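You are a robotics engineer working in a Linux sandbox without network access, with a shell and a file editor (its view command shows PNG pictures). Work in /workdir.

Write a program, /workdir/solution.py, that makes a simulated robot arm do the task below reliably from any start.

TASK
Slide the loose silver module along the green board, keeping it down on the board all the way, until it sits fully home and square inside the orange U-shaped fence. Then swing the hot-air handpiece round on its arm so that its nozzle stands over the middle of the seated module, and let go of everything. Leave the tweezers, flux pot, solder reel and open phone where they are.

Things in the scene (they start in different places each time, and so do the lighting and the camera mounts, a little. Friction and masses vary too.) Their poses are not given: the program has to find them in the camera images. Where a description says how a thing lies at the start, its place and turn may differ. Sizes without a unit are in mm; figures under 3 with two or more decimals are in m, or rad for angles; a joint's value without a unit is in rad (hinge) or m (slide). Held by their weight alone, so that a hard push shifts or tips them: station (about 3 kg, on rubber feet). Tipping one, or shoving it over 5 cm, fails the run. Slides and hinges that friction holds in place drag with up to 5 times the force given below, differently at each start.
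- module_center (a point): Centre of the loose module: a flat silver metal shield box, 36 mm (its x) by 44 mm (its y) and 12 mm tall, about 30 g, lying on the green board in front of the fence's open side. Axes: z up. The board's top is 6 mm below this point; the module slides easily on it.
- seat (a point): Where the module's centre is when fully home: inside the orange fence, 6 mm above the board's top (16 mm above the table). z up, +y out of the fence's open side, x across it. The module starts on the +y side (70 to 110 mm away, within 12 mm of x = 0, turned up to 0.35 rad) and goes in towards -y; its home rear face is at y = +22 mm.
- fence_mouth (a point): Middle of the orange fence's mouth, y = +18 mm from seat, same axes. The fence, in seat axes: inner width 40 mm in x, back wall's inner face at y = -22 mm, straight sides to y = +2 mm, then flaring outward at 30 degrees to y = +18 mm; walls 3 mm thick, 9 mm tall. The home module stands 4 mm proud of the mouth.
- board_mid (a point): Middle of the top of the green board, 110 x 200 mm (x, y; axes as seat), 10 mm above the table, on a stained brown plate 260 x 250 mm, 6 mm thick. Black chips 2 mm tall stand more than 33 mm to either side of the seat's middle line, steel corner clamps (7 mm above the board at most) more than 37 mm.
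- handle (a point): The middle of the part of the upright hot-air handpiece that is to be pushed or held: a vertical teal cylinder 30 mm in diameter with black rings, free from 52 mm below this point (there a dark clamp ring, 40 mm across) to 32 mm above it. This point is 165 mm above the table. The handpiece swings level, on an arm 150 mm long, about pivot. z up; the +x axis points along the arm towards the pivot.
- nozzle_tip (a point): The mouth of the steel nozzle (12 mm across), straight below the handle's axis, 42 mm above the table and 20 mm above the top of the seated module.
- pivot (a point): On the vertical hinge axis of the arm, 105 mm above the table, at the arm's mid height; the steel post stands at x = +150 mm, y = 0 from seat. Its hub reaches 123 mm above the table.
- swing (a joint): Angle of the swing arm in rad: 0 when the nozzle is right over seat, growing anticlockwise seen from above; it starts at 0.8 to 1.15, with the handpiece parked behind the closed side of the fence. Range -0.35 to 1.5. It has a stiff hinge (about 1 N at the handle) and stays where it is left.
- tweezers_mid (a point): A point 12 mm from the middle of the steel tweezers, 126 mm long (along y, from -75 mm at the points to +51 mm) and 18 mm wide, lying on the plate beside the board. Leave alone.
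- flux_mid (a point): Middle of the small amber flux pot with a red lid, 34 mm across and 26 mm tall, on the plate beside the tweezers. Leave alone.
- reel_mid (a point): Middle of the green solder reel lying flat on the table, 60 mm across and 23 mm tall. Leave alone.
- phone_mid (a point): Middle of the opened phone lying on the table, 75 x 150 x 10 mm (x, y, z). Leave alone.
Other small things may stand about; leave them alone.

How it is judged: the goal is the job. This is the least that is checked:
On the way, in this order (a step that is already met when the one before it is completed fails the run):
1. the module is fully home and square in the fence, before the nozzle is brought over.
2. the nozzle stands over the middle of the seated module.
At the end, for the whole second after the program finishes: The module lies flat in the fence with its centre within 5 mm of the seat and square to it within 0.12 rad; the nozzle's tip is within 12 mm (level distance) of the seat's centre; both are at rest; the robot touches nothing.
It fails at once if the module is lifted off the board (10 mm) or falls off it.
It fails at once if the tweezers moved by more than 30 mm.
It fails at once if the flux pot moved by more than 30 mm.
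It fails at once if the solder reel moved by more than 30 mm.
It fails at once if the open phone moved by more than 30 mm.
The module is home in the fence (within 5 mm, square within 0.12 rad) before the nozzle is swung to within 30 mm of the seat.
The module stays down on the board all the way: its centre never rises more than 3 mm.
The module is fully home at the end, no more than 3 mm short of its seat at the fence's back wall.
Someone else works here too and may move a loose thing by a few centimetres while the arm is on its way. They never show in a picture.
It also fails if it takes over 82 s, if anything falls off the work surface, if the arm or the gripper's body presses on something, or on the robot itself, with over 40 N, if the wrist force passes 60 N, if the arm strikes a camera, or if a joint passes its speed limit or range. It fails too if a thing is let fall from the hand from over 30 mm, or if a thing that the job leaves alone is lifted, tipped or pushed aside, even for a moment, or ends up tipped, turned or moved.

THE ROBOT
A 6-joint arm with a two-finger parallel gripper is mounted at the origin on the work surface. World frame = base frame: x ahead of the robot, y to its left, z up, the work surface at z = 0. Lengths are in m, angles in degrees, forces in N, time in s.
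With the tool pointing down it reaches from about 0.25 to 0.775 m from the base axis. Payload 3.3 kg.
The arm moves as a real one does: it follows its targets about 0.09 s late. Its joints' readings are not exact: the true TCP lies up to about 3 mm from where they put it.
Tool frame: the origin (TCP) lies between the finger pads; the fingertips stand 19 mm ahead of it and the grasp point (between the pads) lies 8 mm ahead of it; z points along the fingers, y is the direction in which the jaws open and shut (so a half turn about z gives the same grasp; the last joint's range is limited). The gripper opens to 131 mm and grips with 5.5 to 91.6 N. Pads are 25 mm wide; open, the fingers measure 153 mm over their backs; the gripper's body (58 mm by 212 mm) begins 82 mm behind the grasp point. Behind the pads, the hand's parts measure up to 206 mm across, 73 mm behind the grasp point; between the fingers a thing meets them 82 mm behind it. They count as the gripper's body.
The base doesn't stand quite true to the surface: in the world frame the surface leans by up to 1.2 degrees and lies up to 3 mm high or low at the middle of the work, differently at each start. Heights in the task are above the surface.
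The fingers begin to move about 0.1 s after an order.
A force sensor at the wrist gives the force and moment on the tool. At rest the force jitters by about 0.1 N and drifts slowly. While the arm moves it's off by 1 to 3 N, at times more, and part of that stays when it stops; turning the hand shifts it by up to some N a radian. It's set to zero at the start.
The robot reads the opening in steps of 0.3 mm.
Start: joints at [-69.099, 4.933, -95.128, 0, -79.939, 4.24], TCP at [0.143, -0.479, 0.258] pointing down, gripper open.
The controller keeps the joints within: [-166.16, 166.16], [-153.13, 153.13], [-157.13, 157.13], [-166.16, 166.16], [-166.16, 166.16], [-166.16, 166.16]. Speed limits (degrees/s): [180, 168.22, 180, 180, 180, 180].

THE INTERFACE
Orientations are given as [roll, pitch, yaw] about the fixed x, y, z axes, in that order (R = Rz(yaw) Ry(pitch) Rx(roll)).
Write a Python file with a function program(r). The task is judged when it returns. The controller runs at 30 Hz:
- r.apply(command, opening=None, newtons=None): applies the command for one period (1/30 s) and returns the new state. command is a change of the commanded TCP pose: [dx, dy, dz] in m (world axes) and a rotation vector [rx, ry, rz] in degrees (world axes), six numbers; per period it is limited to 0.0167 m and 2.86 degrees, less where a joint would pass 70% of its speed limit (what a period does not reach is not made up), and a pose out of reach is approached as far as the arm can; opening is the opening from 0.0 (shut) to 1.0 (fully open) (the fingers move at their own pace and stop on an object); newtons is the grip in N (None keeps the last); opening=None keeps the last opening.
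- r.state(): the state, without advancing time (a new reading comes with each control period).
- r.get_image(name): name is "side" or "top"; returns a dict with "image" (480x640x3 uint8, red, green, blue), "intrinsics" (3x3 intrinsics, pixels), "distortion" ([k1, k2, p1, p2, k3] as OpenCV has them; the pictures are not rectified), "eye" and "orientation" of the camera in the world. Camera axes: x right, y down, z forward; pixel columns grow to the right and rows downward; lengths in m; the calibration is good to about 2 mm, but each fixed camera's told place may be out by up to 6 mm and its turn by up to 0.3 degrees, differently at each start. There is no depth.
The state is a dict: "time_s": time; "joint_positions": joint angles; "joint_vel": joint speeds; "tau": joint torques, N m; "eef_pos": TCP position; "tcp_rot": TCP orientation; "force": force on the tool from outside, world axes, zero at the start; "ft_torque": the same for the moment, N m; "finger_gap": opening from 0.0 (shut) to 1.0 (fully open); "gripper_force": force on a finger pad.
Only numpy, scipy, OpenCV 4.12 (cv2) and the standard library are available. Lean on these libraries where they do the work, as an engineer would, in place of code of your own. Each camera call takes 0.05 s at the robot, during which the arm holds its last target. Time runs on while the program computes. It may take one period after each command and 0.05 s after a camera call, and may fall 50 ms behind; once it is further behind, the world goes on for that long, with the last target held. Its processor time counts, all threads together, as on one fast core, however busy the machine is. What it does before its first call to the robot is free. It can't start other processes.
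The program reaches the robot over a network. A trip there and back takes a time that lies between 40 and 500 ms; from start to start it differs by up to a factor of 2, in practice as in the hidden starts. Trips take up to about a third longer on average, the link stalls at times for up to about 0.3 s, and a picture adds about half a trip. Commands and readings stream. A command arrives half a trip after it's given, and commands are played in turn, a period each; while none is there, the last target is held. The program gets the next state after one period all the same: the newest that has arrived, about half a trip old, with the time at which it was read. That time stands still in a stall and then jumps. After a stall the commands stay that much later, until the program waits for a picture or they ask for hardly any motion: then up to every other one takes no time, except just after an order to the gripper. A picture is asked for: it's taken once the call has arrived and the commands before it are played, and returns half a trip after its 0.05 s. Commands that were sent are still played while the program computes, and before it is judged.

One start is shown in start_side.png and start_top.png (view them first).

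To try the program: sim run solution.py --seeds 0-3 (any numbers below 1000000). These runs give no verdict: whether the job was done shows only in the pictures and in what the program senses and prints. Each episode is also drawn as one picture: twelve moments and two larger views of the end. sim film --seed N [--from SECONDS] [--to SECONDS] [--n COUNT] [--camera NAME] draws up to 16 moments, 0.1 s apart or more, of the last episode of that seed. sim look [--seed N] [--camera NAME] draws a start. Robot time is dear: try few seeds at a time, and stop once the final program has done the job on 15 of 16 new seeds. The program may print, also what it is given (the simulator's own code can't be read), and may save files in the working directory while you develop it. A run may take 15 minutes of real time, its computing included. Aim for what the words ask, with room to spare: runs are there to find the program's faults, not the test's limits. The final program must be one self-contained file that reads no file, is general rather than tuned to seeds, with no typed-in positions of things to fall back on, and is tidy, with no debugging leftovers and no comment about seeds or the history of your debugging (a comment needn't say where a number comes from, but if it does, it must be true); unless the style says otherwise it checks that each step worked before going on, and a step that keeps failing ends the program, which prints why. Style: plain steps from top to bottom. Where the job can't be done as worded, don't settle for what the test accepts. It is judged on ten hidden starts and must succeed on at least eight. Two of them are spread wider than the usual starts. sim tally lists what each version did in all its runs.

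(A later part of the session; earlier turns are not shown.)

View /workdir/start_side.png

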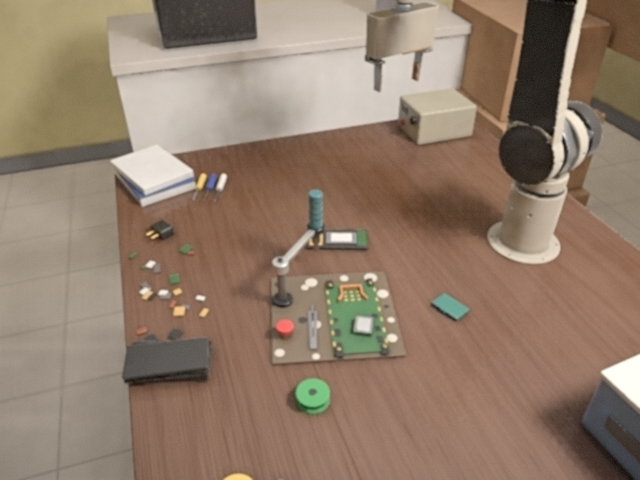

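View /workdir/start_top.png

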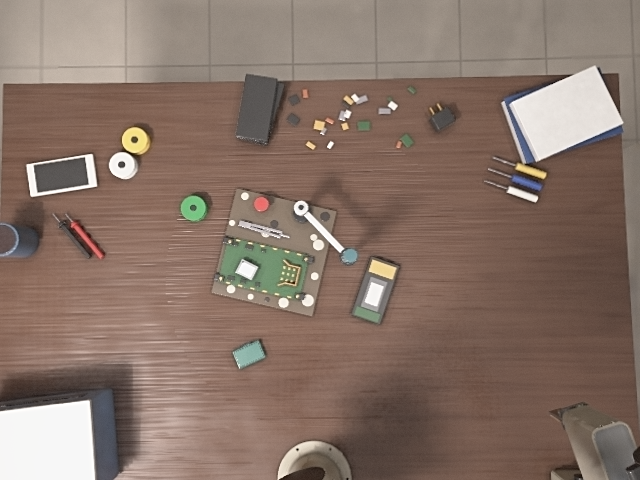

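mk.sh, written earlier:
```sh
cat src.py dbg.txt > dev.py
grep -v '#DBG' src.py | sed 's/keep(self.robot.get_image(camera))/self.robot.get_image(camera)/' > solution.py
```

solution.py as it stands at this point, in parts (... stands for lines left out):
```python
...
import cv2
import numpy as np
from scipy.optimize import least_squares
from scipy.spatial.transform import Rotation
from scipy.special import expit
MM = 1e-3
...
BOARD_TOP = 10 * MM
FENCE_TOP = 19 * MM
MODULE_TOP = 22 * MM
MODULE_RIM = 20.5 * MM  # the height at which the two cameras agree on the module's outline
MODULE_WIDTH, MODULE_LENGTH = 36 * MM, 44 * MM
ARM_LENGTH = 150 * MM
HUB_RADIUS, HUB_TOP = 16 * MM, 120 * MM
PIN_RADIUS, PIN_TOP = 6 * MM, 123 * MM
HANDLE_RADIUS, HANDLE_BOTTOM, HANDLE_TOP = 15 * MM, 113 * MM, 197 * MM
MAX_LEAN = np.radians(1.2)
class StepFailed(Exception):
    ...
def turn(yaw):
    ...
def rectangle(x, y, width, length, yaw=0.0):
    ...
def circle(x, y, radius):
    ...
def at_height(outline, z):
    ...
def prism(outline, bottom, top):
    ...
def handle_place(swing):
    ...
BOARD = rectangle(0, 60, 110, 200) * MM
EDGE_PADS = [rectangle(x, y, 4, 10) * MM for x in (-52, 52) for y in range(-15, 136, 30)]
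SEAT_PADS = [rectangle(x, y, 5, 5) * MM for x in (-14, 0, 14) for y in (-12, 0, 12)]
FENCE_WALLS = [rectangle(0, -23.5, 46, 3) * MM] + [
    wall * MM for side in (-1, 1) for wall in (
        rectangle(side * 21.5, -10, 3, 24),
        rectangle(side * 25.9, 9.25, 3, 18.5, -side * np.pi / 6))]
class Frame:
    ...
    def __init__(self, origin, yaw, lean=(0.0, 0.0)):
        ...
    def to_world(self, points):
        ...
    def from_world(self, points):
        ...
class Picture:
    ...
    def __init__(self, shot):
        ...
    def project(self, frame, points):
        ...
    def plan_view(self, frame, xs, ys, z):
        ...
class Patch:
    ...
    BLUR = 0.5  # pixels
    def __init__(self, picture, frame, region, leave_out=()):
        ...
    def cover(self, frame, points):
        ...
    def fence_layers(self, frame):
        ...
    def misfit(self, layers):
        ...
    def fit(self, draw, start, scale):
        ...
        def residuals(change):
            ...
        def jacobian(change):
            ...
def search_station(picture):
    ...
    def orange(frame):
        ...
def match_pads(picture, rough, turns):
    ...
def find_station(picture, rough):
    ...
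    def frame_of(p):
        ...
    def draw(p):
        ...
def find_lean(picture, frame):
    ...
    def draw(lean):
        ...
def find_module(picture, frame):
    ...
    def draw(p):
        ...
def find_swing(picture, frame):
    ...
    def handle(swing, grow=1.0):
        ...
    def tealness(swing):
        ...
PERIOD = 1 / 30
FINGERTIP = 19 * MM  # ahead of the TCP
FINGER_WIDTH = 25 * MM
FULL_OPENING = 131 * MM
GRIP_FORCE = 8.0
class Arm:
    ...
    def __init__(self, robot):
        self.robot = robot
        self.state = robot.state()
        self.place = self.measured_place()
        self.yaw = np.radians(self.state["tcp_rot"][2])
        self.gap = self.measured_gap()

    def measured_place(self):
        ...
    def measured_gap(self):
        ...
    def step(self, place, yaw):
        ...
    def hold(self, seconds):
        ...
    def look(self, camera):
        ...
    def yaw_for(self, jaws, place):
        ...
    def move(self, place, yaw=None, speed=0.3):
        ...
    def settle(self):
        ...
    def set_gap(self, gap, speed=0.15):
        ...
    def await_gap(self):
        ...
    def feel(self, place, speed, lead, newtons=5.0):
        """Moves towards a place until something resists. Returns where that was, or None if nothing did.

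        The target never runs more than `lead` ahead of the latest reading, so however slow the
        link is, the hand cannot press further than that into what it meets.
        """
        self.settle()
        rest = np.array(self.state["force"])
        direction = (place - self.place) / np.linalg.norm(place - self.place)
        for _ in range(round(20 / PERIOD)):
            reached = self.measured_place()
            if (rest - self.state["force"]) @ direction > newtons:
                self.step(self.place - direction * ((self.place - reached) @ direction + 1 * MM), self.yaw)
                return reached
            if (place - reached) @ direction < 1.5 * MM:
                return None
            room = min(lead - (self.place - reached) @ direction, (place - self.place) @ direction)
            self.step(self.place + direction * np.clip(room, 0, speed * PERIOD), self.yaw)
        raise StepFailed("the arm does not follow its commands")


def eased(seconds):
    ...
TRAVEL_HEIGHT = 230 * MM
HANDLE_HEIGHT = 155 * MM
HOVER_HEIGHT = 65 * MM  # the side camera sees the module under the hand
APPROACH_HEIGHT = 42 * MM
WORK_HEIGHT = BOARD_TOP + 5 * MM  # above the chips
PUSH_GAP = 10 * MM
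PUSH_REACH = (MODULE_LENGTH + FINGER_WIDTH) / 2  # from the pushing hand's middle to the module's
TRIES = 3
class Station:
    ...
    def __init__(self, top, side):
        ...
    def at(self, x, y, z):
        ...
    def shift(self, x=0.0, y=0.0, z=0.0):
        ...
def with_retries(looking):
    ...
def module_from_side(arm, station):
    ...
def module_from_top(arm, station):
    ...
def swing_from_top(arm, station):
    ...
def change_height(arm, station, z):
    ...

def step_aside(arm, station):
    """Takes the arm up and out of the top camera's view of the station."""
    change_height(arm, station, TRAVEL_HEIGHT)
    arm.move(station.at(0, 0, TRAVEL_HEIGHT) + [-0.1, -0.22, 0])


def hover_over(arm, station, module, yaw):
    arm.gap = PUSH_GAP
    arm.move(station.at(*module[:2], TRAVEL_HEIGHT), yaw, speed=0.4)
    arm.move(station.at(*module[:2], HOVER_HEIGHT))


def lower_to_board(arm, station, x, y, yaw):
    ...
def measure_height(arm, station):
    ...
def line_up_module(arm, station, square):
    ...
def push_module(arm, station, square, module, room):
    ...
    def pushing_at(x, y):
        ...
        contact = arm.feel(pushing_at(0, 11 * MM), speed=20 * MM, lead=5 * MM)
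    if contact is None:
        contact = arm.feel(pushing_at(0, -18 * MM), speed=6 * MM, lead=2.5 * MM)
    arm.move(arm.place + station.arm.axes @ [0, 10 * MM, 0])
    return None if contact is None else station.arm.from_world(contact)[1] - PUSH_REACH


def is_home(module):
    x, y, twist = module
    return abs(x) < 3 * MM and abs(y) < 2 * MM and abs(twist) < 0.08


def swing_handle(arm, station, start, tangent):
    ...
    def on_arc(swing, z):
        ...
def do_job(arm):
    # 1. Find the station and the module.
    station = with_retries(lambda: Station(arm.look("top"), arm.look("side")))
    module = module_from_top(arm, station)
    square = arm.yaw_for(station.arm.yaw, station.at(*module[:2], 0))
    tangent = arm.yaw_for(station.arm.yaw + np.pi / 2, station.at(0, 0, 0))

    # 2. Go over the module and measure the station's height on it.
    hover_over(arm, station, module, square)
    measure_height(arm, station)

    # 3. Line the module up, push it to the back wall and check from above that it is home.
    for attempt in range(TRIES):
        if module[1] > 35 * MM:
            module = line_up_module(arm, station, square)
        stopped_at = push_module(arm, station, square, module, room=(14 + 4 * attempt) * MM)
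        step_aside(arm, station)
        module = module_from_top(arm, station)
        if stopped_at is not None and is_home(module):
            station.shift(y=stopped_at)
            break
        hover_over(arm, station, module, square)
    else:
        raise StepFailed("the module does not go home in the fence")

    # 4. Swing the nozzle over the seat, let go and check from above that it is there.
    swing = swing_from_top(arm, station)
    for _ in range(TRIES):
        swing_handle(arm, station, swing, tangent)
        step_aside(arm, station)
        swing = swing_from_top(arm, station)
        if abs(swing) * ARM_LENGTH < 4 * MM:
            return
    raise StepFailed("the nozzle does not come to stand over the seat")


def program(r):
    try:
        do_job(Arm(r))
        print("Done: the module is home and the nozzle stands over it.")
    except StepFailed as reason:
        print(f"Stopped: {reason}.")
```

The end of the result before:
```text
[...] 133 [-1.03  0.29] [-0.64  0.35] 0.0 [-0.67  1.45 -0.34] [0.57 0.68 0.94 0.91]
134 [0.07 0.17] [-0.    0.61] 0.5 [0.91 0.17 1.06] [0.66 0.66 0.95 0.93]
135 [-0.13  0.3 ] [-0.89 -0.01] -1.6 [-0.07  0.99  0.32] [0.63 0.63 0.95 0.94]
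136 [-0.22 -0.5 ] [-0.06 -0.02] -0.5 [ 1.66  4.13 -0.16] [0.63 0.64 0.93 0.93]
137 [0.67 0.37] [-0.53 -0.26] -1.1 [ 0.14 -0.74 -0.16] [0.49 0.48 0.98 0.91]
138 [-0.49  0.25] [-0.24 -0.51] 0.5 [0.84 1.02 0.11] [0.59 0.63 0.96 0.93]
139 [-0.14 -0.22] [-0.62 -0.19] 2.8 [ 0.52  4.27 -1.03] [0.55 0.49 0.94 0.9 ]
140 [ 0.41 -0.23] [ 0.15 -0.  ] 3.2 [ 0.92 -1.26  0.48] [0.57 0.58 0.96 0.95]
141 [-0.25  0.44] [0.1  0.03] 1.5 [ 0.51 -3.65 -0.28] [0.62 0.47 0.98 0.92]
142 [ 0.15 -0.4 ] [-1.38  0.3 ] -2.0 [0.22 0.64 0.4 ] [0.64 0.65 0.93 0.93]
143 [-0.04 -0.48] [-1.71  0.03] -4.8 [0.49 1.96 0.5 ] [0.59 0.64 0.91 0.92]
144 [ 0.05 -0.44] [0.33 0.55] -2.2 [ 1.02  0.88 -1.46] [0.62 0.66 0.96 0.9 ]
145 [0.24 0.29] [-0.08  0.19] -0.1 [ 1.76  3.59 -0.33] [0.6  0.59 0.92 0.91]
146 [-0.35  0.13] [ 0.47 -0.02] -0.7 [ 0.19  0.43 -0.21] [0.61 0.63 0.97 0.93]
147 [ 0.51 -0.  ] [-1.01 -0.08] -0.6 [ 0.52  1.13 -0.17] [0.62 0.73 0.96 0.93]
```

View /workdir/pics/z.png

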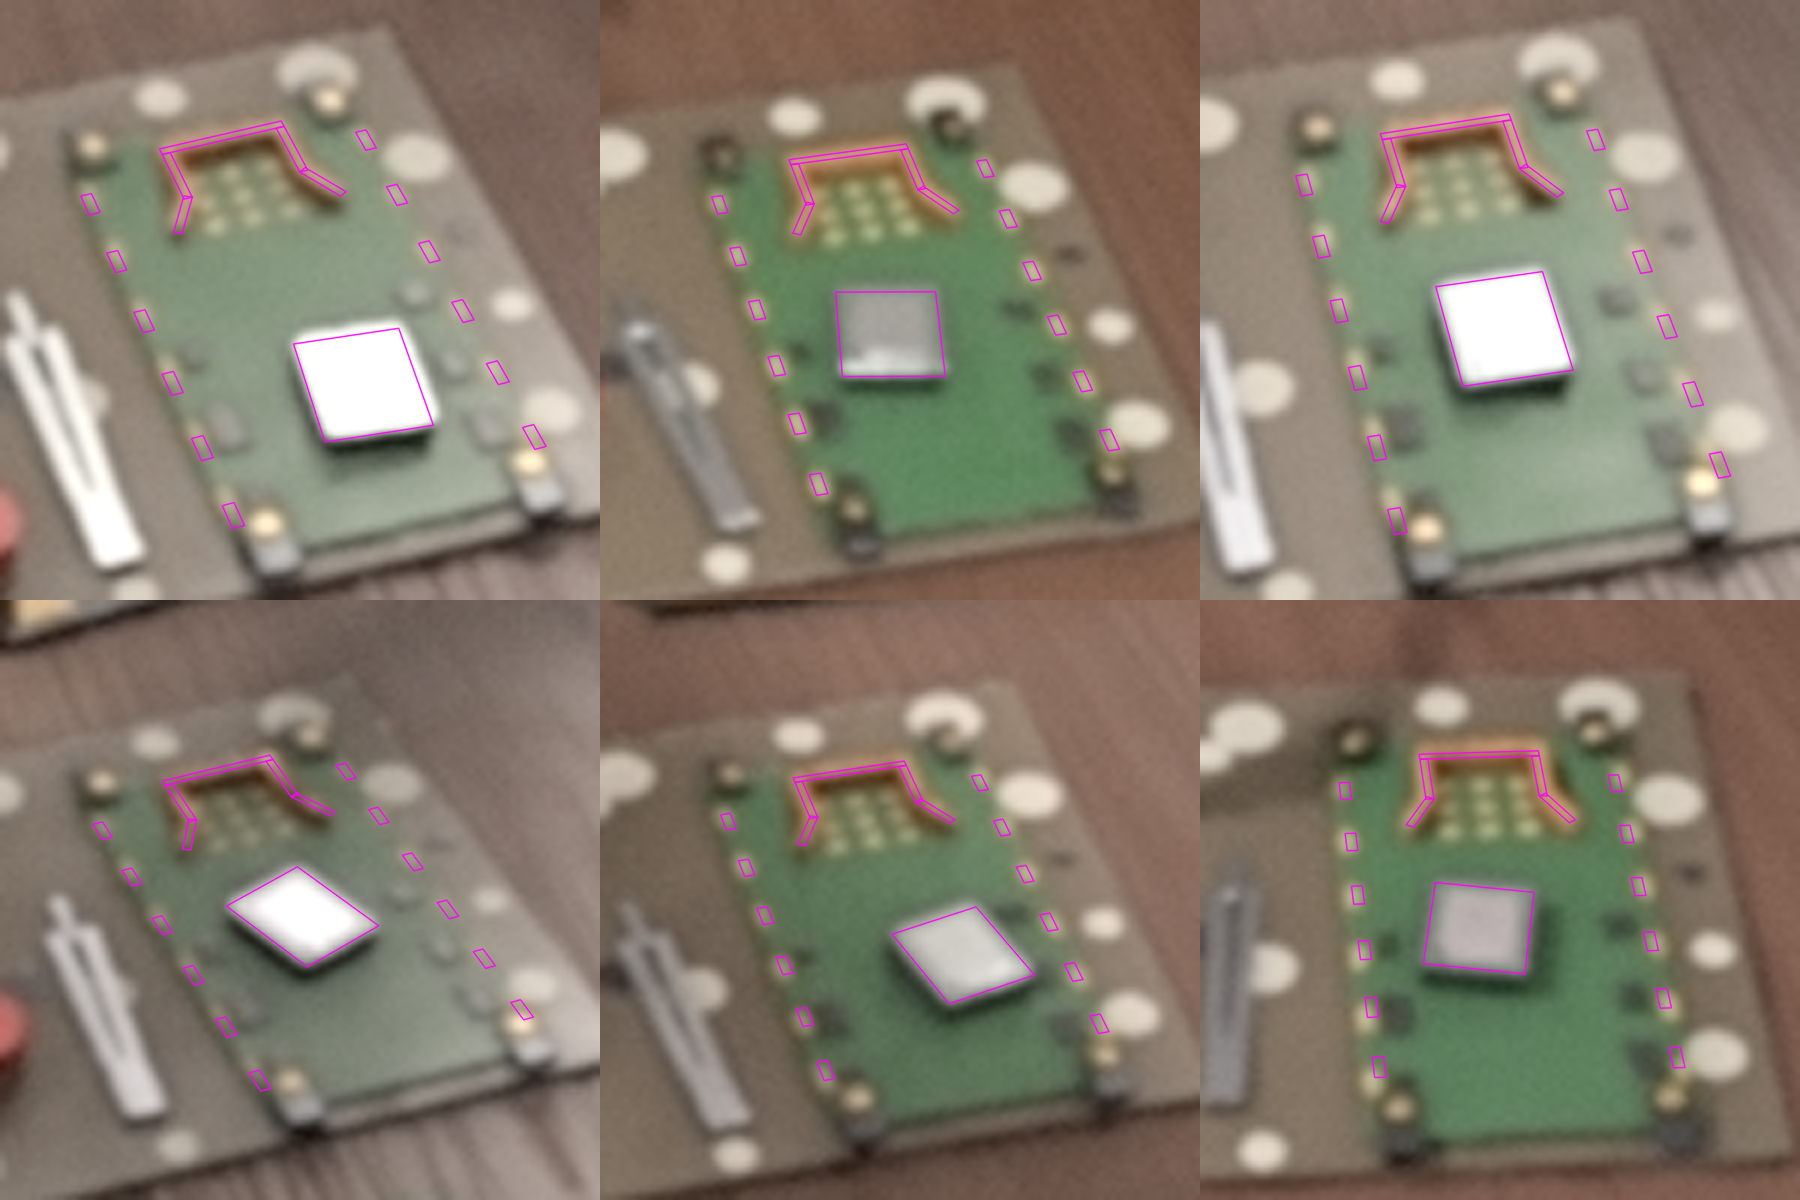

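```bash
cd /workdir; python3 - <<'E'
s=open('src.py').read()
def rep(a,b):
    global s
    assert s.count(a)==1,a
    s=s.replace(a,b)
rep("@ direction < 1.5 * MM","@ direction < 2 * MM")
rep('''            station.shift(y=stopped_at)
''','''            print(f"The module is home: {describe(module)}.")
            station.shift(y=stopped_at)
''')
rep('''            break
        hover_over(arm''','''            break
        print(f"The module is not home yet: {describe(module)}.")
        hover_over(arm''')
rep('''        if abs(swing) * ARM_LENGTH < 4 * MM:
''','''        print(f"The nozzle stands {abs(swing) * ARM_LENGTH / MM:.1f} mm from the seat's middle.")
        if abs(swing) * ARM_LENGTH < 4 * MM:
''')
rep('''    square = arm.yaw_for''','''    print(f"The module starts at {describe(module)}.")
    square = arm.yaw_for''')
rep('''            module = line_up_module(arm, station, square)
''','''            module = line_up_module(arm, station, square)
            print(f"The module is lined up: {describe(module)}.")
''')
rep('''def is_home''','''def describe(module):
    x, y, twist = module
    return f"x {x / MM:.1f} mm, y {y / MM:.1f} mm, turned {twist:.3f} rad"


def is_home''')
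rep('''        print("Done: the module is home and the nozzle stands over it.")''','''        print("Done.")''')
rep('''        self.gap = self.measured_gap()
''','''        self.gap = self.measured_gap()  # the jaws' target, sent with every command
''')
rep('''    square = arm.yaw_for''','''    # Tool yaws with the jaws across the module when it is square, and along the handle's arc at the seat.
    square = arm.yaw_for''')
rep('''        return Picture(keep''','''        return Picture(keep''')
open('src.py','w').write(s)
E
sh mk.sh; sim run dev.py --seeds 101; sim run dev.py --seeds 111; cat solution.py
```

```text
seed 101: ran (48.79 s, 0.38 s of it while the program computed)
  peaks (forces smoothed over 0.04 s; joint_speed as a share of its limit): {'wrist_N': 20.55, 'joint_speed': 0.27}
  printed:
    0.4 station [549.67  39.41   3.16] 0.64
    0.4 lean [-0.39 -1.77] 0.79
    0.4 station [551.06  38.65   3.62] 0.78
    0.4 top-side [-1.34  0.83  0.03]
    1.0 module [ -4.63 106.19  -6.16] 4628.57 0.93
    The module starts at x -4.6 mm, y 106.2 mm, turned -0.108 rad.
    6.2 module [ -2.76 107.97  -6.31] 3201.23 0.87
    9.9 contact [541.35 146.67  18.03] [-0.01  0.09 -2.44] [-1.41 -0.26  7.7 ]
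    10.7 module [ -2.63 108.06  -6.1 ] 3288.39 0.87
    10.7 shift [ 0.    0.   -3.31]
    11.4 module [ -2.65 108.03  -5.98] 3592.18 0.87
    16.3 module [  3.62 108.06  -0.62] 3646.63 0.86
    16.3 shift [-3.62  0.    0.  ]
    16.6 module [  3.61 108.05  -0.45] 3756.37 0.86
    21.3 module [ -1.   107.91  -0.47] 3552.67 0.86
    21.3 shift [1. 0. 0.]
    The module is lined up: x -1.0 mm, y 107.9 mm, turned -0.008 rad.
    31.4 contact [545.74  72.7   11.93] [ 0.01 -1.72 -0.47] [-0.27  5.08  0.03]
    34.5 module [-1.19  0.37  0.3 ] 4315.61 0.85
    The module is home: x -1.2 mm, y 0.4 mm, turned 0.005 rad.
    34.5 shift [ 0.   -0.69  0.  ]
    34.8 swing 170.0 0.77
    47.1 swing -2.11 0.85
    The nozzle stands 2.1 mm from the seat's middle.
    Done.
    file 4380654
seed 101 drawn, picture: /workdir/pics/film_21_101.png
1 run
seed 111: ran (45.19 s, 0.28 s of it while the program computed)
  peaks (forces smoothed over 0.04 s; joint_speed as a share of its limit): {'wrist_N': 13.71, 'joint_speed': 0.36}
  printed:
    0.4 station [ 446.04 -113.97    5.22] 0.6
    0.4 lean [-0.53  0.28] 0.71
    0.4 station [ 452.47 -110.77    5.95] 0.77
    0.4 top-side [-6.69 -2.6  -0.06]
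    0.9 module [ 6.28 74.25 18.48] 4587.66 0.95
    The module starts at x 6.3 mm, y 74.3 mm, turned 0.322 rad.
    4.3 module [ 7.48 75.25 18.08] 4001.04 0.91
    6.9 contact [450.04 -36.69  23.82] [-0.07  0.15 -1.36] [-0.86  0.26  7.68]
    7.6 module [ 7.47 75.33 17.87] 4019.33 0.91
    7.6 shift [0.   0.   2.52]
    8.2 module [ 7.44 75.14 17.79] 3918.06 0.91
    13.5 module [ 4.84 75.34 -0.32] 3868.78 0.9
    13.5 shift [-4.84  0.    0.  ]
    13.9 module [ 4.93 75.61 -0.08] 3928.01 0.9
    18.7 module [ 0.14 76.15 -1.4 ] 3862.24 0.92
    18.7 shift [-0.14  0.    0.  ]
    The module is lined up: x 0.1 mm, y 76.1 mm, turned -0.024 rad.
    26.5 contact [440.83 -73.76  17.64] [ 0.06 -0.77 -0.43] [0.65 6.   0.4 ]
    29.7 module [-1.03 -0.31 -0.44] 4461.05 0.9
    The module is home: x -1.0 mm, y -0.3 mm, turned -0.008 rad.
    29.7 shift [0.   4.56 0.  ]
    30.1 swing 132.33 0.65
    43.5 swing 0.75 0.83
    The nozzle stands 0.8 mm from the seat's middle.
    Done.
    file 4883633
seed 111 drawn, picture: /workdir/pics/film_22_111.png
1 run
"""Slide the module home into its fence, then swing the hot-air nozzle over it.

Lengths are in m and angles in rad. "Seat axes" have their origin on the table under the seat,
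+y out of the fence's mouth and z up.
"""
import cv2
import numpy as np
from scipy.optimize import least_squares
from scipy.spatial.transform import Rotation
from scipy.special import expit

MM = 1e-3

# The station in seat axes.
BOARD_TOP = 10 * MM
FENCE_TOP = 19 * MM
MODULE_TOP = 22 * MM
MODULE_RIM = 20.5 * MM  # the height at which the two cameras agree on the module's outline
MODULE_WIDTH, MODULE_LENGTH = 36 * MM, 44 * MM
ARM_LENGTH = 150 * MM
HUB_RADIUS, HUB_TOP = 16 * MM, 120 * MM
PIN_RADIUS, PIN_TOP = 6 * MM, 123 * MM
HANDLE_RADIUS, HANDLE_BOTTOM, HANDLE_TOP = 15 * MM, 113 * MM, 197 * MM
MAX_LEAN = np.radians(1.2)


class StepFailed(Exception):
    """A step did not work; the message says why."""


# ---------------------------------------------------------------- geometry

def turn(yaw):
    return Rotation.from_euler("z", yaw).as_matrix()


def rectangle(x, y, width, length, yaw=0.0):
    corners = np.array([[-1, -1], [1, -1], [1, 1], [-1, 1]]) * [width / 2, length / 2]
    return corners @ turn(yaw)[:2, :2].T + [x, y]


def circle(x, y, radius):
    angles = np.arange(16) * np.pi / 8
    return radius * np.column_stack([np.cos(angles), np.sin(angles)]) + [x, y]


def at_height(outline, z):
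    return np.column_stack([outline, np.full(len(outline), z)])


def prism(outline, bottom, top):
    return np.vstack([at_height(outline, bottom), at_height(outline, top)])


def handle_place(swing):
    return ARM_LENGTH * np.array([1 - np.cos(swing), -np.sin(swing)])


BOARD = rectangle(0, 60, 110, 200) * MM
EDGE_PADS = [rectangle(x, y, 4, 10) * MM for x in (-52, 52) for y in range(-15, 136, 30)]
SEAT_PADS = [rectangle(x, y, 5, 5) * MM for x in (-14, 0, 14) for y in (-12, 0, 12)]
FENCE_WALLS = [rectangle(0, -23.5, 46, 3) * MM] + [
    wall * MM for side in (-1, 1) for wall in (
        rectangle(side * 21.5, -10, 3, 24),
        rectangle(side * 25.9, 9.25, 3, 18.5, -side * np.pi / 6))]


class Frame:
    """Seat axes in the world: their origin, their turn about z and the surface's lean."""

    def __init__(self, origin, yaw, lean=(0.0, 0.0)):
        self.origin, self.yaw, self.lean = np.array(origin, float), yaw, np.array(lean, float)
        self.axes = Rotation.from_rotvec([*lean, 0]).as_matrix() @ turn(yaw)

    def to_world(self, points):
        return np.asarray(points) @ self.axes.T + self.origin

    def from_world(self, points):
        return (np.asarray(points) - self.origin) @ self.axes


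# ---------------------------------------------------------------- vision

class Picture:
    """One camera picture with its calibration."""

    def __init__(self, shot):
        self.rgb = shot["image"].astype(np.float32)
        self.eye = np.array(shot["eye"])
        self.axes = Rotation.from_euler("xyz", shot["orientation"], degrees=True).as_matrix()
        self.intrinsics = np.array(shot["intrinsics"])
        self.distortion = np.array(shot["distortion"])

    def project(self, frame, points):
        local = (frame.to_world(points) - self.eye) @ self.axes
        pixels, _ = cv2.projectPoints(local, np.zeros(3), np.zeros(3), self.intrinsics, self.distortion)
        return pixels[:, 0]

    def plan_view(self, frame, xs, ys, z):
        """The picture resampled on a level grid (rows follow ys, columns xs)."""
        grid = np.stack(np.meshgrid(xs, ys), -1).reshape(-1, 2)
        pixels = self.project(frame, at_height(grid, z)).reshape(len(ys), len(xs), 2)
        return cv2.remap(self.rgb, pixels.astype(np.float32), None, cv2.INTER_LINEAR)


class Patch:
    """The pixels that show a region, for comparison with a drawing of what should be there."""
    BLUR = 0.5  # pixels

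    def __init__(self, picture, frame, region, leave_out=()):
        mask = np.zeros(picture.rgb.shape[:2], np.uint8)
        for points, value in [(region, 1)] + [(points, 0) for points in leave_out]:
            hull = cv2.convexHull(np.rint(picture.project(frame, points)).astype(np.int32))
            cv2.fillConvexPoly(mask, hull, value)
        rows, columns = np.nonzero(mask)
        if len(rows) < 50:
            raise StepFailed("part of the station is out of a camera's view")
        self.picture = picture
        self.pixels = np.array([columns, rows], np.float32)
        self.colours = picture.rgb[rows, columns].astype(float)

    def cover(self, frame, points):
        """The share of each pixel that the convex hull of the points covers."""
        corners = self.picture.project(frame, points)
        corners = corners[cv2.convexHull(corners.astype(np.float32), returnPoints=False)[:, 0]]
        edges = np.roll(corners, -1, 0) - corners
        inward = edges[:, ::-1] * [-1, 1] / np.linalg.norm(edges, axis=1, keepdims=True)
        depth = inward @ self.pixels - (inward * corners).sum(1, keepdims=True)
        if len(corners) > 4:
            return expit(depth.min(0) / self.BLUR)
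        return expit(depth / self.BLUR).prod(0)

    def fence_layers(self, frame):
        top = sum(self.cover(frame, at_height(wall, FENCE_TOP)) for wall in FENCE_WALLS)
        body = sum(self.cover(frame, prism(wall, BOARD_TOP, FENCE_TOP)) for wall in FENCE_WALLS)
        pads = sum(self.cover(frame, at_height(pad, BOARD_TOP)) for pad in SEAT_PADS)
        return [top, np.minimum(body, 1), pads]

    def misfit(self, layers):
        """What is left of the pixels once every layer has been given its best colour."""
        design = np.column_stack([np.ones(len(self.colours)), *layers])
        paint = np.linalg.solve(design.T @ design + 1e-3 * np.eye(design.shape[1]), design.T @ self.colours)
        return (self.colours - design @ paint).ravel()

    def fit(self, draw, start, scale):
        """The parameters whose drawing fits best, and the share of the patch's variance it explains."""
        start, scale = np.array(start, float), np.array(scale)

        def residuals(change):
            return self.misfit(draw(start + change * scale)) / 20

        def jacobian(change):
            here = residuals(change)
            return np.column_stack([(residuals(change + 0.05 * unit) - here) / 0.05
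                                    for unit in np.eye(len(change))])

        found = least_squares(residuals, np.zeros(len(start)), jacobian, loss="soft_l1",
                              ftol=1e-4, max_nfev=15)
        left = np.sum((20 * found.fun) ** 2)
        return start + found.x * scale, 1 - left / np.sum(self.misfit([]) ** 2)


def search_station(picture):
    """Rough seat axes, from the most board-shaped green patch and the orange on it."""
    step = 2.5 * MM
    xs, ys = np.arange(0.2, 0.85, step), np.arange(-0.4, 0.4, step)
    red, green, blue = cv2.split(picture.plan_view(Frame([0, 0, 0], 0.0), xs, ys, BOARD_TOP))
    greenness = np.clip((green - red) / (green + red + 1) / 0.06, 0, 1)
    mask = cv2.morphologyEx((greenness > 0.5).astype(np.uint8), cv2.MORPH_CLOSE, np.ones((3, 3)))
    boxes = [cv2.minAreaRect(c) for c in cv2.findContours(mask, cv2.RETR_EXTERNAL, cv2.CHAIN_APPROX_SIMPLE)[0]]
    wrong = [np.abs(np.sort(size) * step - [0.11, 0.2]).max() for _, size, _ in boxes]
    if not boxes or min(wrong) > 40 * MM:
        raise StepFailed("the green board is not to be seen")
    centre, (width, length), degrees = boxes[np.argmin(wrong)]
    centre = np.array([xs[0] + centre[0] * step, ys[0] + centre[1] * step, 0])
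    yaw = np.radians(degrees - (90 if width > length else 0))
    ends = [Frame(centre - turn(a) @ [*BOARD.mean(0), 0], a) for a in (yaw, yaw + np.pi)]

    def orange(frame):
        around = np.arange(-30, 31, 2) * MM
        red, green, blue = cv2.split(picture.plan_view(frame, around, around, FENCE_TOP))
        return np.maximum(np.minimum(red - green, red - blue - 40), 0).sum()

    return max(ends, key=orange)


def match_pads(picture, rough, turns):
    """Better seat axes, from the pattern of gold pads, which shows even where glare hides the green."""
    reach = 24  # the search, and the grids below, go in steps of 1 mm
    xs, ys = np.arange(-60 - reach, 61 + reach) * MM, np.arange(-25 - reach, 146 + reach) * MM
    template = np.zeros((len(ys) - 2 * reach, len(xs) - 2 * reach), np.float32)
    for pad in EDGE_PADS + SEAT_PADS:
        cv2.fillConvexPoly(template, np.rint((pad - [xs[reach], ys[reach]]) / MM).astype(np.int32), 1)
    matches = []
    for change in turns:
        frame = Frame(rough.origin, rough.yaw + change, rough.lean)
        green = picture.plan_view(frame, xs, ys, BOARD_TOP)[..., 1]
        spots = np.clip(cv2.morphologyEx(green, cv2.MORPH_TOPHAT, np.ones((11, 11))), 0, 50)
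        _, score, _, corner = cv2.minMaxLoc(cv2.matchTemplate(spots, template, cv2.TM_CCOEFF))
        shift = turn(frame.yaw) @ [corner[0] - reach, corner[1] - reach, 0] * MM
        matches.append((score, Frame(frame.origin + shift, frame.yaw, frame.lean)))
    return max(matches, key=lambda match: match[0])[1]


def find_station(picture, rough):
    """Seat axes as this camera sees them, from the board, its gold pads and the fence."""
    lane = prism(rectangle(0, 100, 92, 140) * MM, BOARD_TOP, BOARD_TOP + 6 * MM)
    patch = Patch(picture, rough, at_height(rectangle(0, 58, 118, 172) * MM, BOARD_TOP), [lane])
    across, down = (patch.pixels - patch.pixels.mean(1, keepdims=True)) / 30
    glare = [across, down, across * across, across * down, down * down]

    def frame_of(p):
        return Frame([p[0], p[1], rough.origin[2]], p[2], rough.lean)

    def draw(p):
        frame = frame_of(p)
        pads = sum(patch.cover(frame, at_height(pad, BOARD_TOP)) for pad in EDGE_PADS)
        return [patch.cover(frame, at_height(BOARD, BOARD_TOP)), pads, *patch.fence_layers(frame), *glare]

    found, quality = patch.fit(draw, [*rough.origin[:2], rough.yaw], [MM, MM, 0.01])
    if quality < 0.25:
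        raise StepFailed("the fence is not to be seen on the green board")
    return frame_of(found)


def find_lean(picture, frame):
    """The frame with the surface's lean, from where the top camera sees the hub on its tall post."""
    hub = at_height(circle(ARM_LENGTH, 0, HUB_RADIUS), HUB_TOP)
    pin = at_height(circle(ARM_LENGTH, 0, PIN_RADIUS), PIN_TOP)
    patch = Patch(picture, frame, at_height(circle(ARM_LENGTH, 0, HUB_RADIUS + 4 * MM), HUB_TOP))

    def draw(lean):
        leaning = Frame(frame.origin, frame.yaw, lean)
        return [patch.cover(leaning, hub), patch.cover(leaning, pin)]

    lean, quality = patch.fit(draw, [0, 0], [0.01, 0.01])
    if quality < 0.4:
        return frame
    return Frame(frame.origin, frame.yaw, lean * MAX_LEAN / max(np.linalg.norm(lean), MAX_LEAN))


def find_module(picture, frame):
    """The module's x, y and turn in seat axes."""
    step, half = 2 * MM, 14
    xs, ys = np.arange(-64, 65, 2) * MM, np.arange(-34, 171, 2) * MM
    plan = picture.plan_view(frame, xs, ys, MODULE_RIM)
    board = np.median(plan.reshape(-1, 3), 0)
    silver = np.clip(plan[..., 2] - plan[..., 1] * board[2] / board[1], 0, 25)
    matches = []
    for yaw in np.arange(-0.75, 0.76, 0.15):
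        template = np.zeros((2 * half + 1,) * 2, np.float32)
        outline = rectangle(0, 0, MODULE_WIDTH, MODULE_LENGTH, yaw) / step + half
        cv2.fillConvexPoly(template, np.rint(outline * 16).astype(np.int32), 1, shift=4)
        _, score, _, (column, row) = cv2.minMaxLoc(cv2.matchTemplate(silver, template, cv2.TM_CCOEFF))
        matches.append((score, xs[column + half], ys[row + half], yaw))
    score, x, y, yaw = max(matches)

    patch = Patch(picture, frame, prism(rectangle(x, y, 48 * MM, 54 * MM, yaw), BOARD_TOP, MODULE_TOP))
    # Cut glints down to the lid's own brightness. Shadows only scale the board's colour, so
    # taking most of that colour out subdues them.
    lid = patch.cover(frame, at_height(rectangle(x, y, MODULE_WIDTH, MODULE_LENGTH, yaw), MODULE_RIM)) > 0.5
    colours = np.minimum(patch.colours, np.median(patch.colours[lid], 0))
    patch.colours = 3 * (colours - 0.8 * np.outer(colours @ board, board) / (board @ board))
    fence = patch.fence_layers(frame)

    def draw(p):
        outline = rectangle(p[0], p[1], MODULE_WIDTH, MODULE_LENGTH, p[2])
        top = patch.cover(frame, at_height(outline, MODULE_RIM))
        body = patch.cover(frame, prism(outline, BOARD_TOP, MODULE_RIM))
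        return [top, body] + [layer * (1 - body) for layer in fence]

    pose, quality = patch.fit(draw, [x, y, yaw], [MM, MM, 0.03])
    if quality < 0.5:
        raise StepFailed("the module is not to be seen on the board")
    return pose


def find_swing(picture, frame):
    """The swing arm's angle, from the teal handle."""
    red, green, blue = cv2.split(picture.rgb)
    teal = np.clip((np.minimum(green, blue) - red) / (green + 1), -0.1, 0.25)

    def handle(swing, grow=1.0):
        return prism(circle(*handle_place(swing), HANDLE_RADIUS * grow), HANDLE_BOTTOM + 10 * MM, HANDLE_TOP)

    def tealness(swing):
        pixels = picture.project(frame, handle(swing, 0.6)).astype(np.float32)
        return cv2.remap(teal, pixels[None], None, cv2.INTER_LINEAR).mean()

    rough = max(np.arange(-0.35, 1.5, 0.02), key=tealness)
    patch = Patch(picture, frame, handle(rough, 1.7))
    patch.colours = 300 * teal[tuple(patch.pixels[::-1].astype(int))][:, None].astype(float)
    (swing,), quality = patch.fit(lambda p: [patch.cover(frame, handle(p[0]))], [rough], [0.01])
    if quality < 0.3:
        raise StepFailed("the teal handle is not to be seen")
    return swing


# ---------------------------------------------------------------- motion

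PERIOD = 1 / 30
FINGERTIP = 19 * MM  # ahead of the TCP
FINGER_WIDTH = 25 * MM
FULL_OPENING = 131 * MM
GRIP_FORCE = 8.0


class Arm:
    """Moves the downward-pointing hand. Its pose is the fingertips' place and the tool's yaw."""

    def __init__(self, robot):
        self.robot = robot
        self.state = robot.state()
        self.place = self.measured_place()
        self.yaw = np.radians(self.state["tcp_rot"][2])
        self.gap = self.measured_gap()  # the jaws' target, sent with every command

    def measured_place(self):
        return np.array(self.state["eef_pos"]) - [0, 0, FINGERTIP]

    def measured_gap(self):
        return self.state["finger_gap"] * FULL_OPENING

    def step(self, place, yaw):
        command = [*(place - self.place), 0, 0, np.degrees(yaw - self.yaw)]
        self.state = self.robot.apply(command, opening=min(self.gap / FULL_OPENING, 1.0), newtons=GRIP_FORCE)
        self.place, self.yaw = np.array(place), yaw

    def hold(self, seconds):
        for _ in range(round(seconds / PERIOD)):
            self.step(self.place, self.yaw)

    def look(self, camera):
        self.hold(0.15)
        return Picture(self.robot.get_image(camera))

    def yaw_for(self, jaws, place):
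        """The tool yaw that has the jaws open along a direction, with the last joint nearest mid range."""
        bearing = np.arctan2(place[1], place[0])
        return bearing + (jaws - bearing) % np.pi - np.pi / 2

    def move(self, place, yaw=None, speed=0.3):
        """A straight, smooth move; it returns once the commands are sent."""
        start, start_yaw = self.place, self.yaw
        yaw = start_yaw if yaw is None else yaw
        distance, angle = np.linalg.norm(place - start), abs(yaw - start_yaw)
        seconds = max(np.pi / 2 * distance / speed, 2.5 * np.sqrt(distance), 1.3 * angle, np.sqrt(angle))
        for share in eased(seconds):
            self.step(start + share * (place - start), start_yaw + share * (yaw - start_yaw))

    def settle(self):
        """Waits until the readings show the arm at rest at its target."""
        for _ in range(round(3 / PERIOD)):
            self.hold(PERIOD)
            there = np.linalg.norm(self.measured_place() - self.place) < 2.5 * MM
            if there and np.abs(self.state["joint_vel"]).max() < 0.5:
                return
        raise StepFailed("the arm does not reach its target")

    def set_gap(self, gap, speed=0.15):
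        """Moves the jaws at a limited speed."""
        for self.gap in np.linspace(self.gap, gap, int(abs(gap - self.gap) / speed / PERIOD) + 2)[1:]:
            self.hold(PERIOD)

    def await_gap(self):
        """Whether the jaws get to the gap that was ordered."""
        for _ in range(round(1.5 / PERIOD)):
            if abs(self.measured_gap() - self.gap) < 1 * MM:
                return True
            self.hold(PERIOD)
        return False

    def feel(self, place, speed, lead, newtons=5.0):
        """Moves towards a place until something resists. Returns where that was, or None if nothing did.

        The target never runs more than `lead` ahead of the latest reading, so however slow the
        link is, the hand cannot press further than that into what it meets.
        """
        self.settle()
        rest = np.array(self.state["force"])
        direction = (place - self.place) / np.linalg.norm(place - self.place)
        for _ in range(round(20 / PERIOD)):
            reached = self.measured_place()
            if (rest - self.state["force"]) @ direction > newtons:
                self.step(self.place - direction * ((self.place - reached) @ direction + 1 * MM), self.yaw)
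                return reached
            if (place - reached) @ direction < 2 * MM:
                return None
            room = min(lead - (self.place - reached) @ direction, (place - self.place) @ direction)
            self.step(self.place + direction * np.clip(room, 0, speed * PERIOD), self.yaw)
        raise StepFailed("the arm does not follow its commands")


def eased(seconds):
    """Shares from just over 0 to 1, one for each period, that start and end gently."""
    return (1 - np.cos(np.linspace(0, np.pi, int(seconds / PERIOD) + 3)[1:])) / 2


# ---------------------------------------------------------------- the steps

# Fingertip heights above the table.
TRAVEL_HEIGHT = 230 * MM
HANDLE_HEIGHT = 155 * MM
HOVER_HEIGHT = 65 * MM  # the side camera sees the module under the hand
APPROACH_HEIGHT = 42 * MM
WORK_HEIGHT = BOARD_TOP + 5 * MM  # above the chips

PUSH_GAP = 10 * MM
PUSH_REACH = (MODULE_LENGTH + FINGER_WIDTH) / 2  # from the pushing hand's middle to the module's
TRIES = 3


class Station:
    """Seat axes as each camera sees them, and as the arm knows them (refined by contact)."""

    def __init__(self, top, side):
        rough = match_pads(top, search_station(top), turns=np.arange(-5, 6) * 0.025)
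        self.top = find_lean(top, find_station(top, rough))
        self.side = find_station(side, match_pads(side, self.top, turns=[0.0]))
        if abs(self.top.yaw - self.side.yaw) > 0.05:
            raise StepFailed("the two cameras disagree on how the board lies")
        self.arm = Frame((self.top.origin + self.side.origin) / 2, self.top.yaw, self.top.lean)

    def at(self, x, y, z):
        return self.arm.to_world([x, y, z])

    def shift(self, x=0.0, y=0.0, z=0.0):
        self.arm.origin = self.at(x, y, z)


def with_retries(looking):
    """Repeats a look at the scene that fails."""
    for _ in range(TRIES - 1):
        try:
            return looking()
        except StepFailed as reason:
            print(f"Looking again: {reason}.")
    return looking()


def module_from_side(arm, station):
    return with_retries(lambda: find_module(arm.look("side"), station.side))


def module_from_top(arm, station):
    return with_retries(lambda: find_module(arm.look("top"), station.top))


def swing_from_top(arm, station):
    return with_retries(lambda: find_swing(arm.look("top"), station.top))


def change_height(arm, station, z):
    x, y, _ = station.arm.from_world(arm.place)
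    arm.move(station.at(x, y, z))


def step_aside(arm, station):
    """Takes the arm up and out of the top camera's view of the station."""
    change_height(arm, station, TRAVEL_HEIGHT)
    arm.move(station.at(0, 0, TRAVEL_HEIGHT) + [-0.1, -0.22, 0])


def hover_over(arm, station, module, yaw):
    arm.gap = PUSH_GAP
    arm.move(station.at(*module[:2], TRAVEL_HEIGHT), yaw, speed=0.4)
    arm.move(station.at(*module[:2], HOVER_HEIGHT))


def lower_to_board(arm, station, x, y, yaw):
    """Brings the fingertips down beside the module. False if they land on something."""
    arm.move(station.at(x, y, APPROACH_HEIGHT), yaw)
    arm.move(station.at(x, y, MODULE_TOP + 4 * MM))
    return arm.feel(station.at(x, y, WORK_HEIGHT), speed=12 * MM, lead=4 * MM) is None


def measure_height(arm, station):
    """Finds the station's height by touching the top of the module."""
    for _ in range(TRIES):
        x, y, _ = module_from_side(arm, station)
        arm.move(station.at(x, y, MODULE_TOP + 11 * MM))
        contact = arm.feel(station.at(x, y, MODULE_TOP - 11 * MM), speed=6 * MM, lead=2.5 * MM)
        change_height(arm, station, HOVER_HEIGHT)
        still_there = np.linalg.norm(module_from_side(arm, station)[:2] - [x, y]) < 8 * MM
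        if contact is not None and still_there:
            station.shift(z=station.arm.from_world(contact)[2] - MODULE_TOP)
            return
    raise StepFailed("the fingers do not find the top of the module")


def line_up_module(arm, station, square):
    """Slides the module square onto the fence's middle line and returns its pose there.

    The jaws only cage it, so they cannot lift it. Where it ends up also tells how far the arm's
    idea of the middle line is out.
    """
    room = 14 * MM
    for _ in range(TRIES + 1):
        arm.set_gap(MODULE_WIDTH + 2 * room)
        x, y, twist = module_from_side(arm, station)
        # Near the fence or the clamps, take the module off its middle to keep the fingers clear.
        along = np.clip(np.clip(y, 55 * MM, 108 * MM) - y, -10 * MM, 10 * MM)
        hand_x, hand_y, _ = turn(twist) @ [0, along, 0] + [x, y, 0]
        caged = lower_to_board(arm, station, hand_x, hand_y, square + twist)
        if caged:
            arm.set_gap(MODULE_WIDTH + 0.8 * MM, speed=30 * MM)
            caged = arm.await_gap()
        if caged:
            arm.move(station.at(0, hand_y, WORK_HEIGHT), square, speed=25 * MM)
            arm.hold(0.3)
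        else:
            room += 3 * MM
        arm.set_gap(max(arm.gap, MODULE_WIDTH + 14 * MM))
        arm.hold(0.2)
        change_height(arm, station, HOVER_HEIGHT)
        x, y, twist = module = module_from_side(arm, station)
        if caged and abs(x) < 15 * MM and abs(twist) < 0.12:
            station.shift(x=-x)
            if abs(x) < 3 * MM:
                return module
    raise StepFailed("the module cannot be lined up with the fence")


def push_module(arm, station, square, module, room):
    """Pushes the module's rear face with both fingers, starting `room` behind it.

    Returns the module's y, as the arm knows it, where something stopped it (None if nothing did).
    """
    def pushing_at(x, y):
        return station.at(x, y + PUSH_REACH, WORK_HEIGHT)

    x, y, _ = module
    arm.set_gap(PUSH_GAP)
    if not lower_to_board(arm, station, x, y + PUSH_REACH + room, square):
        return None
    contact = None
    if y > 45 * MM:
        arm.move(pushing_at(x, y), speed=25 * MM)
        arm.move(pushing_at(0, 40 * MM), speed=45 * MM)
    if y > 15 * MM:
        contact = arm.feel(pushing_at(0, 11 * MM), speed=20 * MM, lead=5 * MM)
    if contact is None:
        contact = arm.feel(pushing_at(0, -18 * MM), speed=6 * MM, lead=2.5 * MM)
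    arm.move(arm.place + station.arm.axes @ [0, 10 * MM, 0])
    return None if contact is None else station.arm.from_world(contact)[1] - PUSH_REACH


def describe(module):
    x, y, twist = module
    return f"x {x / MM:.1f} mm, y {y / MM:.1f} mm, turned {twist:.3f} rad"


def is_home(module):
    x, y, twist = module
    return abs(x) < 3 * MM and abs(y) < 2 * MM and abs(twist) < 0.08


def swing_handle(arm, station, start, tangent):
    """Cages the handle between the jaws and leads it along its arc to the seat."""
    def on_arc(swing, z):
        return station.at(*handle_place(swing), z)

    wide, play = 2 * HANDLE_RADIUS + 40 * MM, 1.5 * MM
    end = -np.sign(start) * play / ARM_LENGTH
    arm.gap = wide
    arm.move(on_arc(start, TRAVEL_HEIGHT), tangent + start)
    arm.move(on_arc(start, HANDLE_TOP + 6 * MM))
    if arm.feel(on_arc(start, HANDLE_TOP - 8 * MM), speed=20 * MM, lead=5 * MM) is not None:
        return
    arm.move(on_arc(start, HANDLE_HEIGHT))
    arm.set_gap(2 * (HANDLE_RADIUS + play), speed=50 * MM)
    arm.hold(0.2)
    rest = np.array(arm.state["force"])
    for share in eased(1 + 3.5 * abs(start)):
        swing = start + share * (end - start)
        arm.step(on_arc(swing, HANDLE_HEIGHT), tangent + swing)
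        if np.linalg.norm(arm.state["force"] - rest) > 20:
            break
    arm.hold(0.4)
    arm.set_gap(wide)
    arm.hold(0.2)


# ---------------------------------------------------------------- the job

def do_job(arm):
    # 1. Find the station and the module.
    station = with_retries(lambda: Station(arm.look("top"), arm.look("side")))
    module = module_from_top(arm, station)
    print(f"The module starts at {describe(module)}.")
    # Tool yaws with the jaws across the module when it is square, and along the handle's arc at the seat.
    square = arm.yaw_for(station.arm.yaw, station.at(*module[:2], 0))
    tangent = arm.yaw_for(station.arm.yaw + np.pi / 2, station.at(0, 0, 0))

    # 2. Go over the module and measure the station's height on it.
    hover_over(arm, station, module, square)
    measure_height(arm, station)

    # 3. Line the module up, push it to the back wall and check from above that it is home.
    for attempt in range(TRIES):
        if module[1] > 35 * MM:
            module = line_up_module(arm, station, square)
            print(f"The module is lined up: {describe(module)}.")
        stopped_at = push_module(arm, station, square, module, room=(14 + 4 * attempt) * MM)
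        step_aside(arm, station)
        module = module_from_top(arm, station)
        if stopped_at is not None and is_home(module):
            print(f"The module is home: {describe(module)}.")
            station.shift(y=stopped_at)
            break
        print(f"The module is not home yet: {describe(module)}.")
        hover_over(arm, station, module, square)
    else:
        raise StepFailed("the module does not go home in the fence")

    # 4. Swing the nozzle over the seat, let go and check from above that it is there.
    swing = swing_from_top(arm, station)
    for _ in range(TRIES):
        swing_handle(arm, station, swing, tangent)
        step_aside(arm, station)
        swing = swing_from_top(arm, station)
        print(f"The nozzle stands {abs(swing) * ARM_LENGTH / MM:.1f} mm from the seat's middle.")
        if abs(swing) * ARM_LENGTH < 4 * MM:
            return
    raise StepFailed("the nozzle does not come to stand over the seat")


def program(r):
    try:
        do_job(Arm(r))
        print("Done.")
    except StepFailed as reason:
        print(f"Stopped: {reason}.")
```

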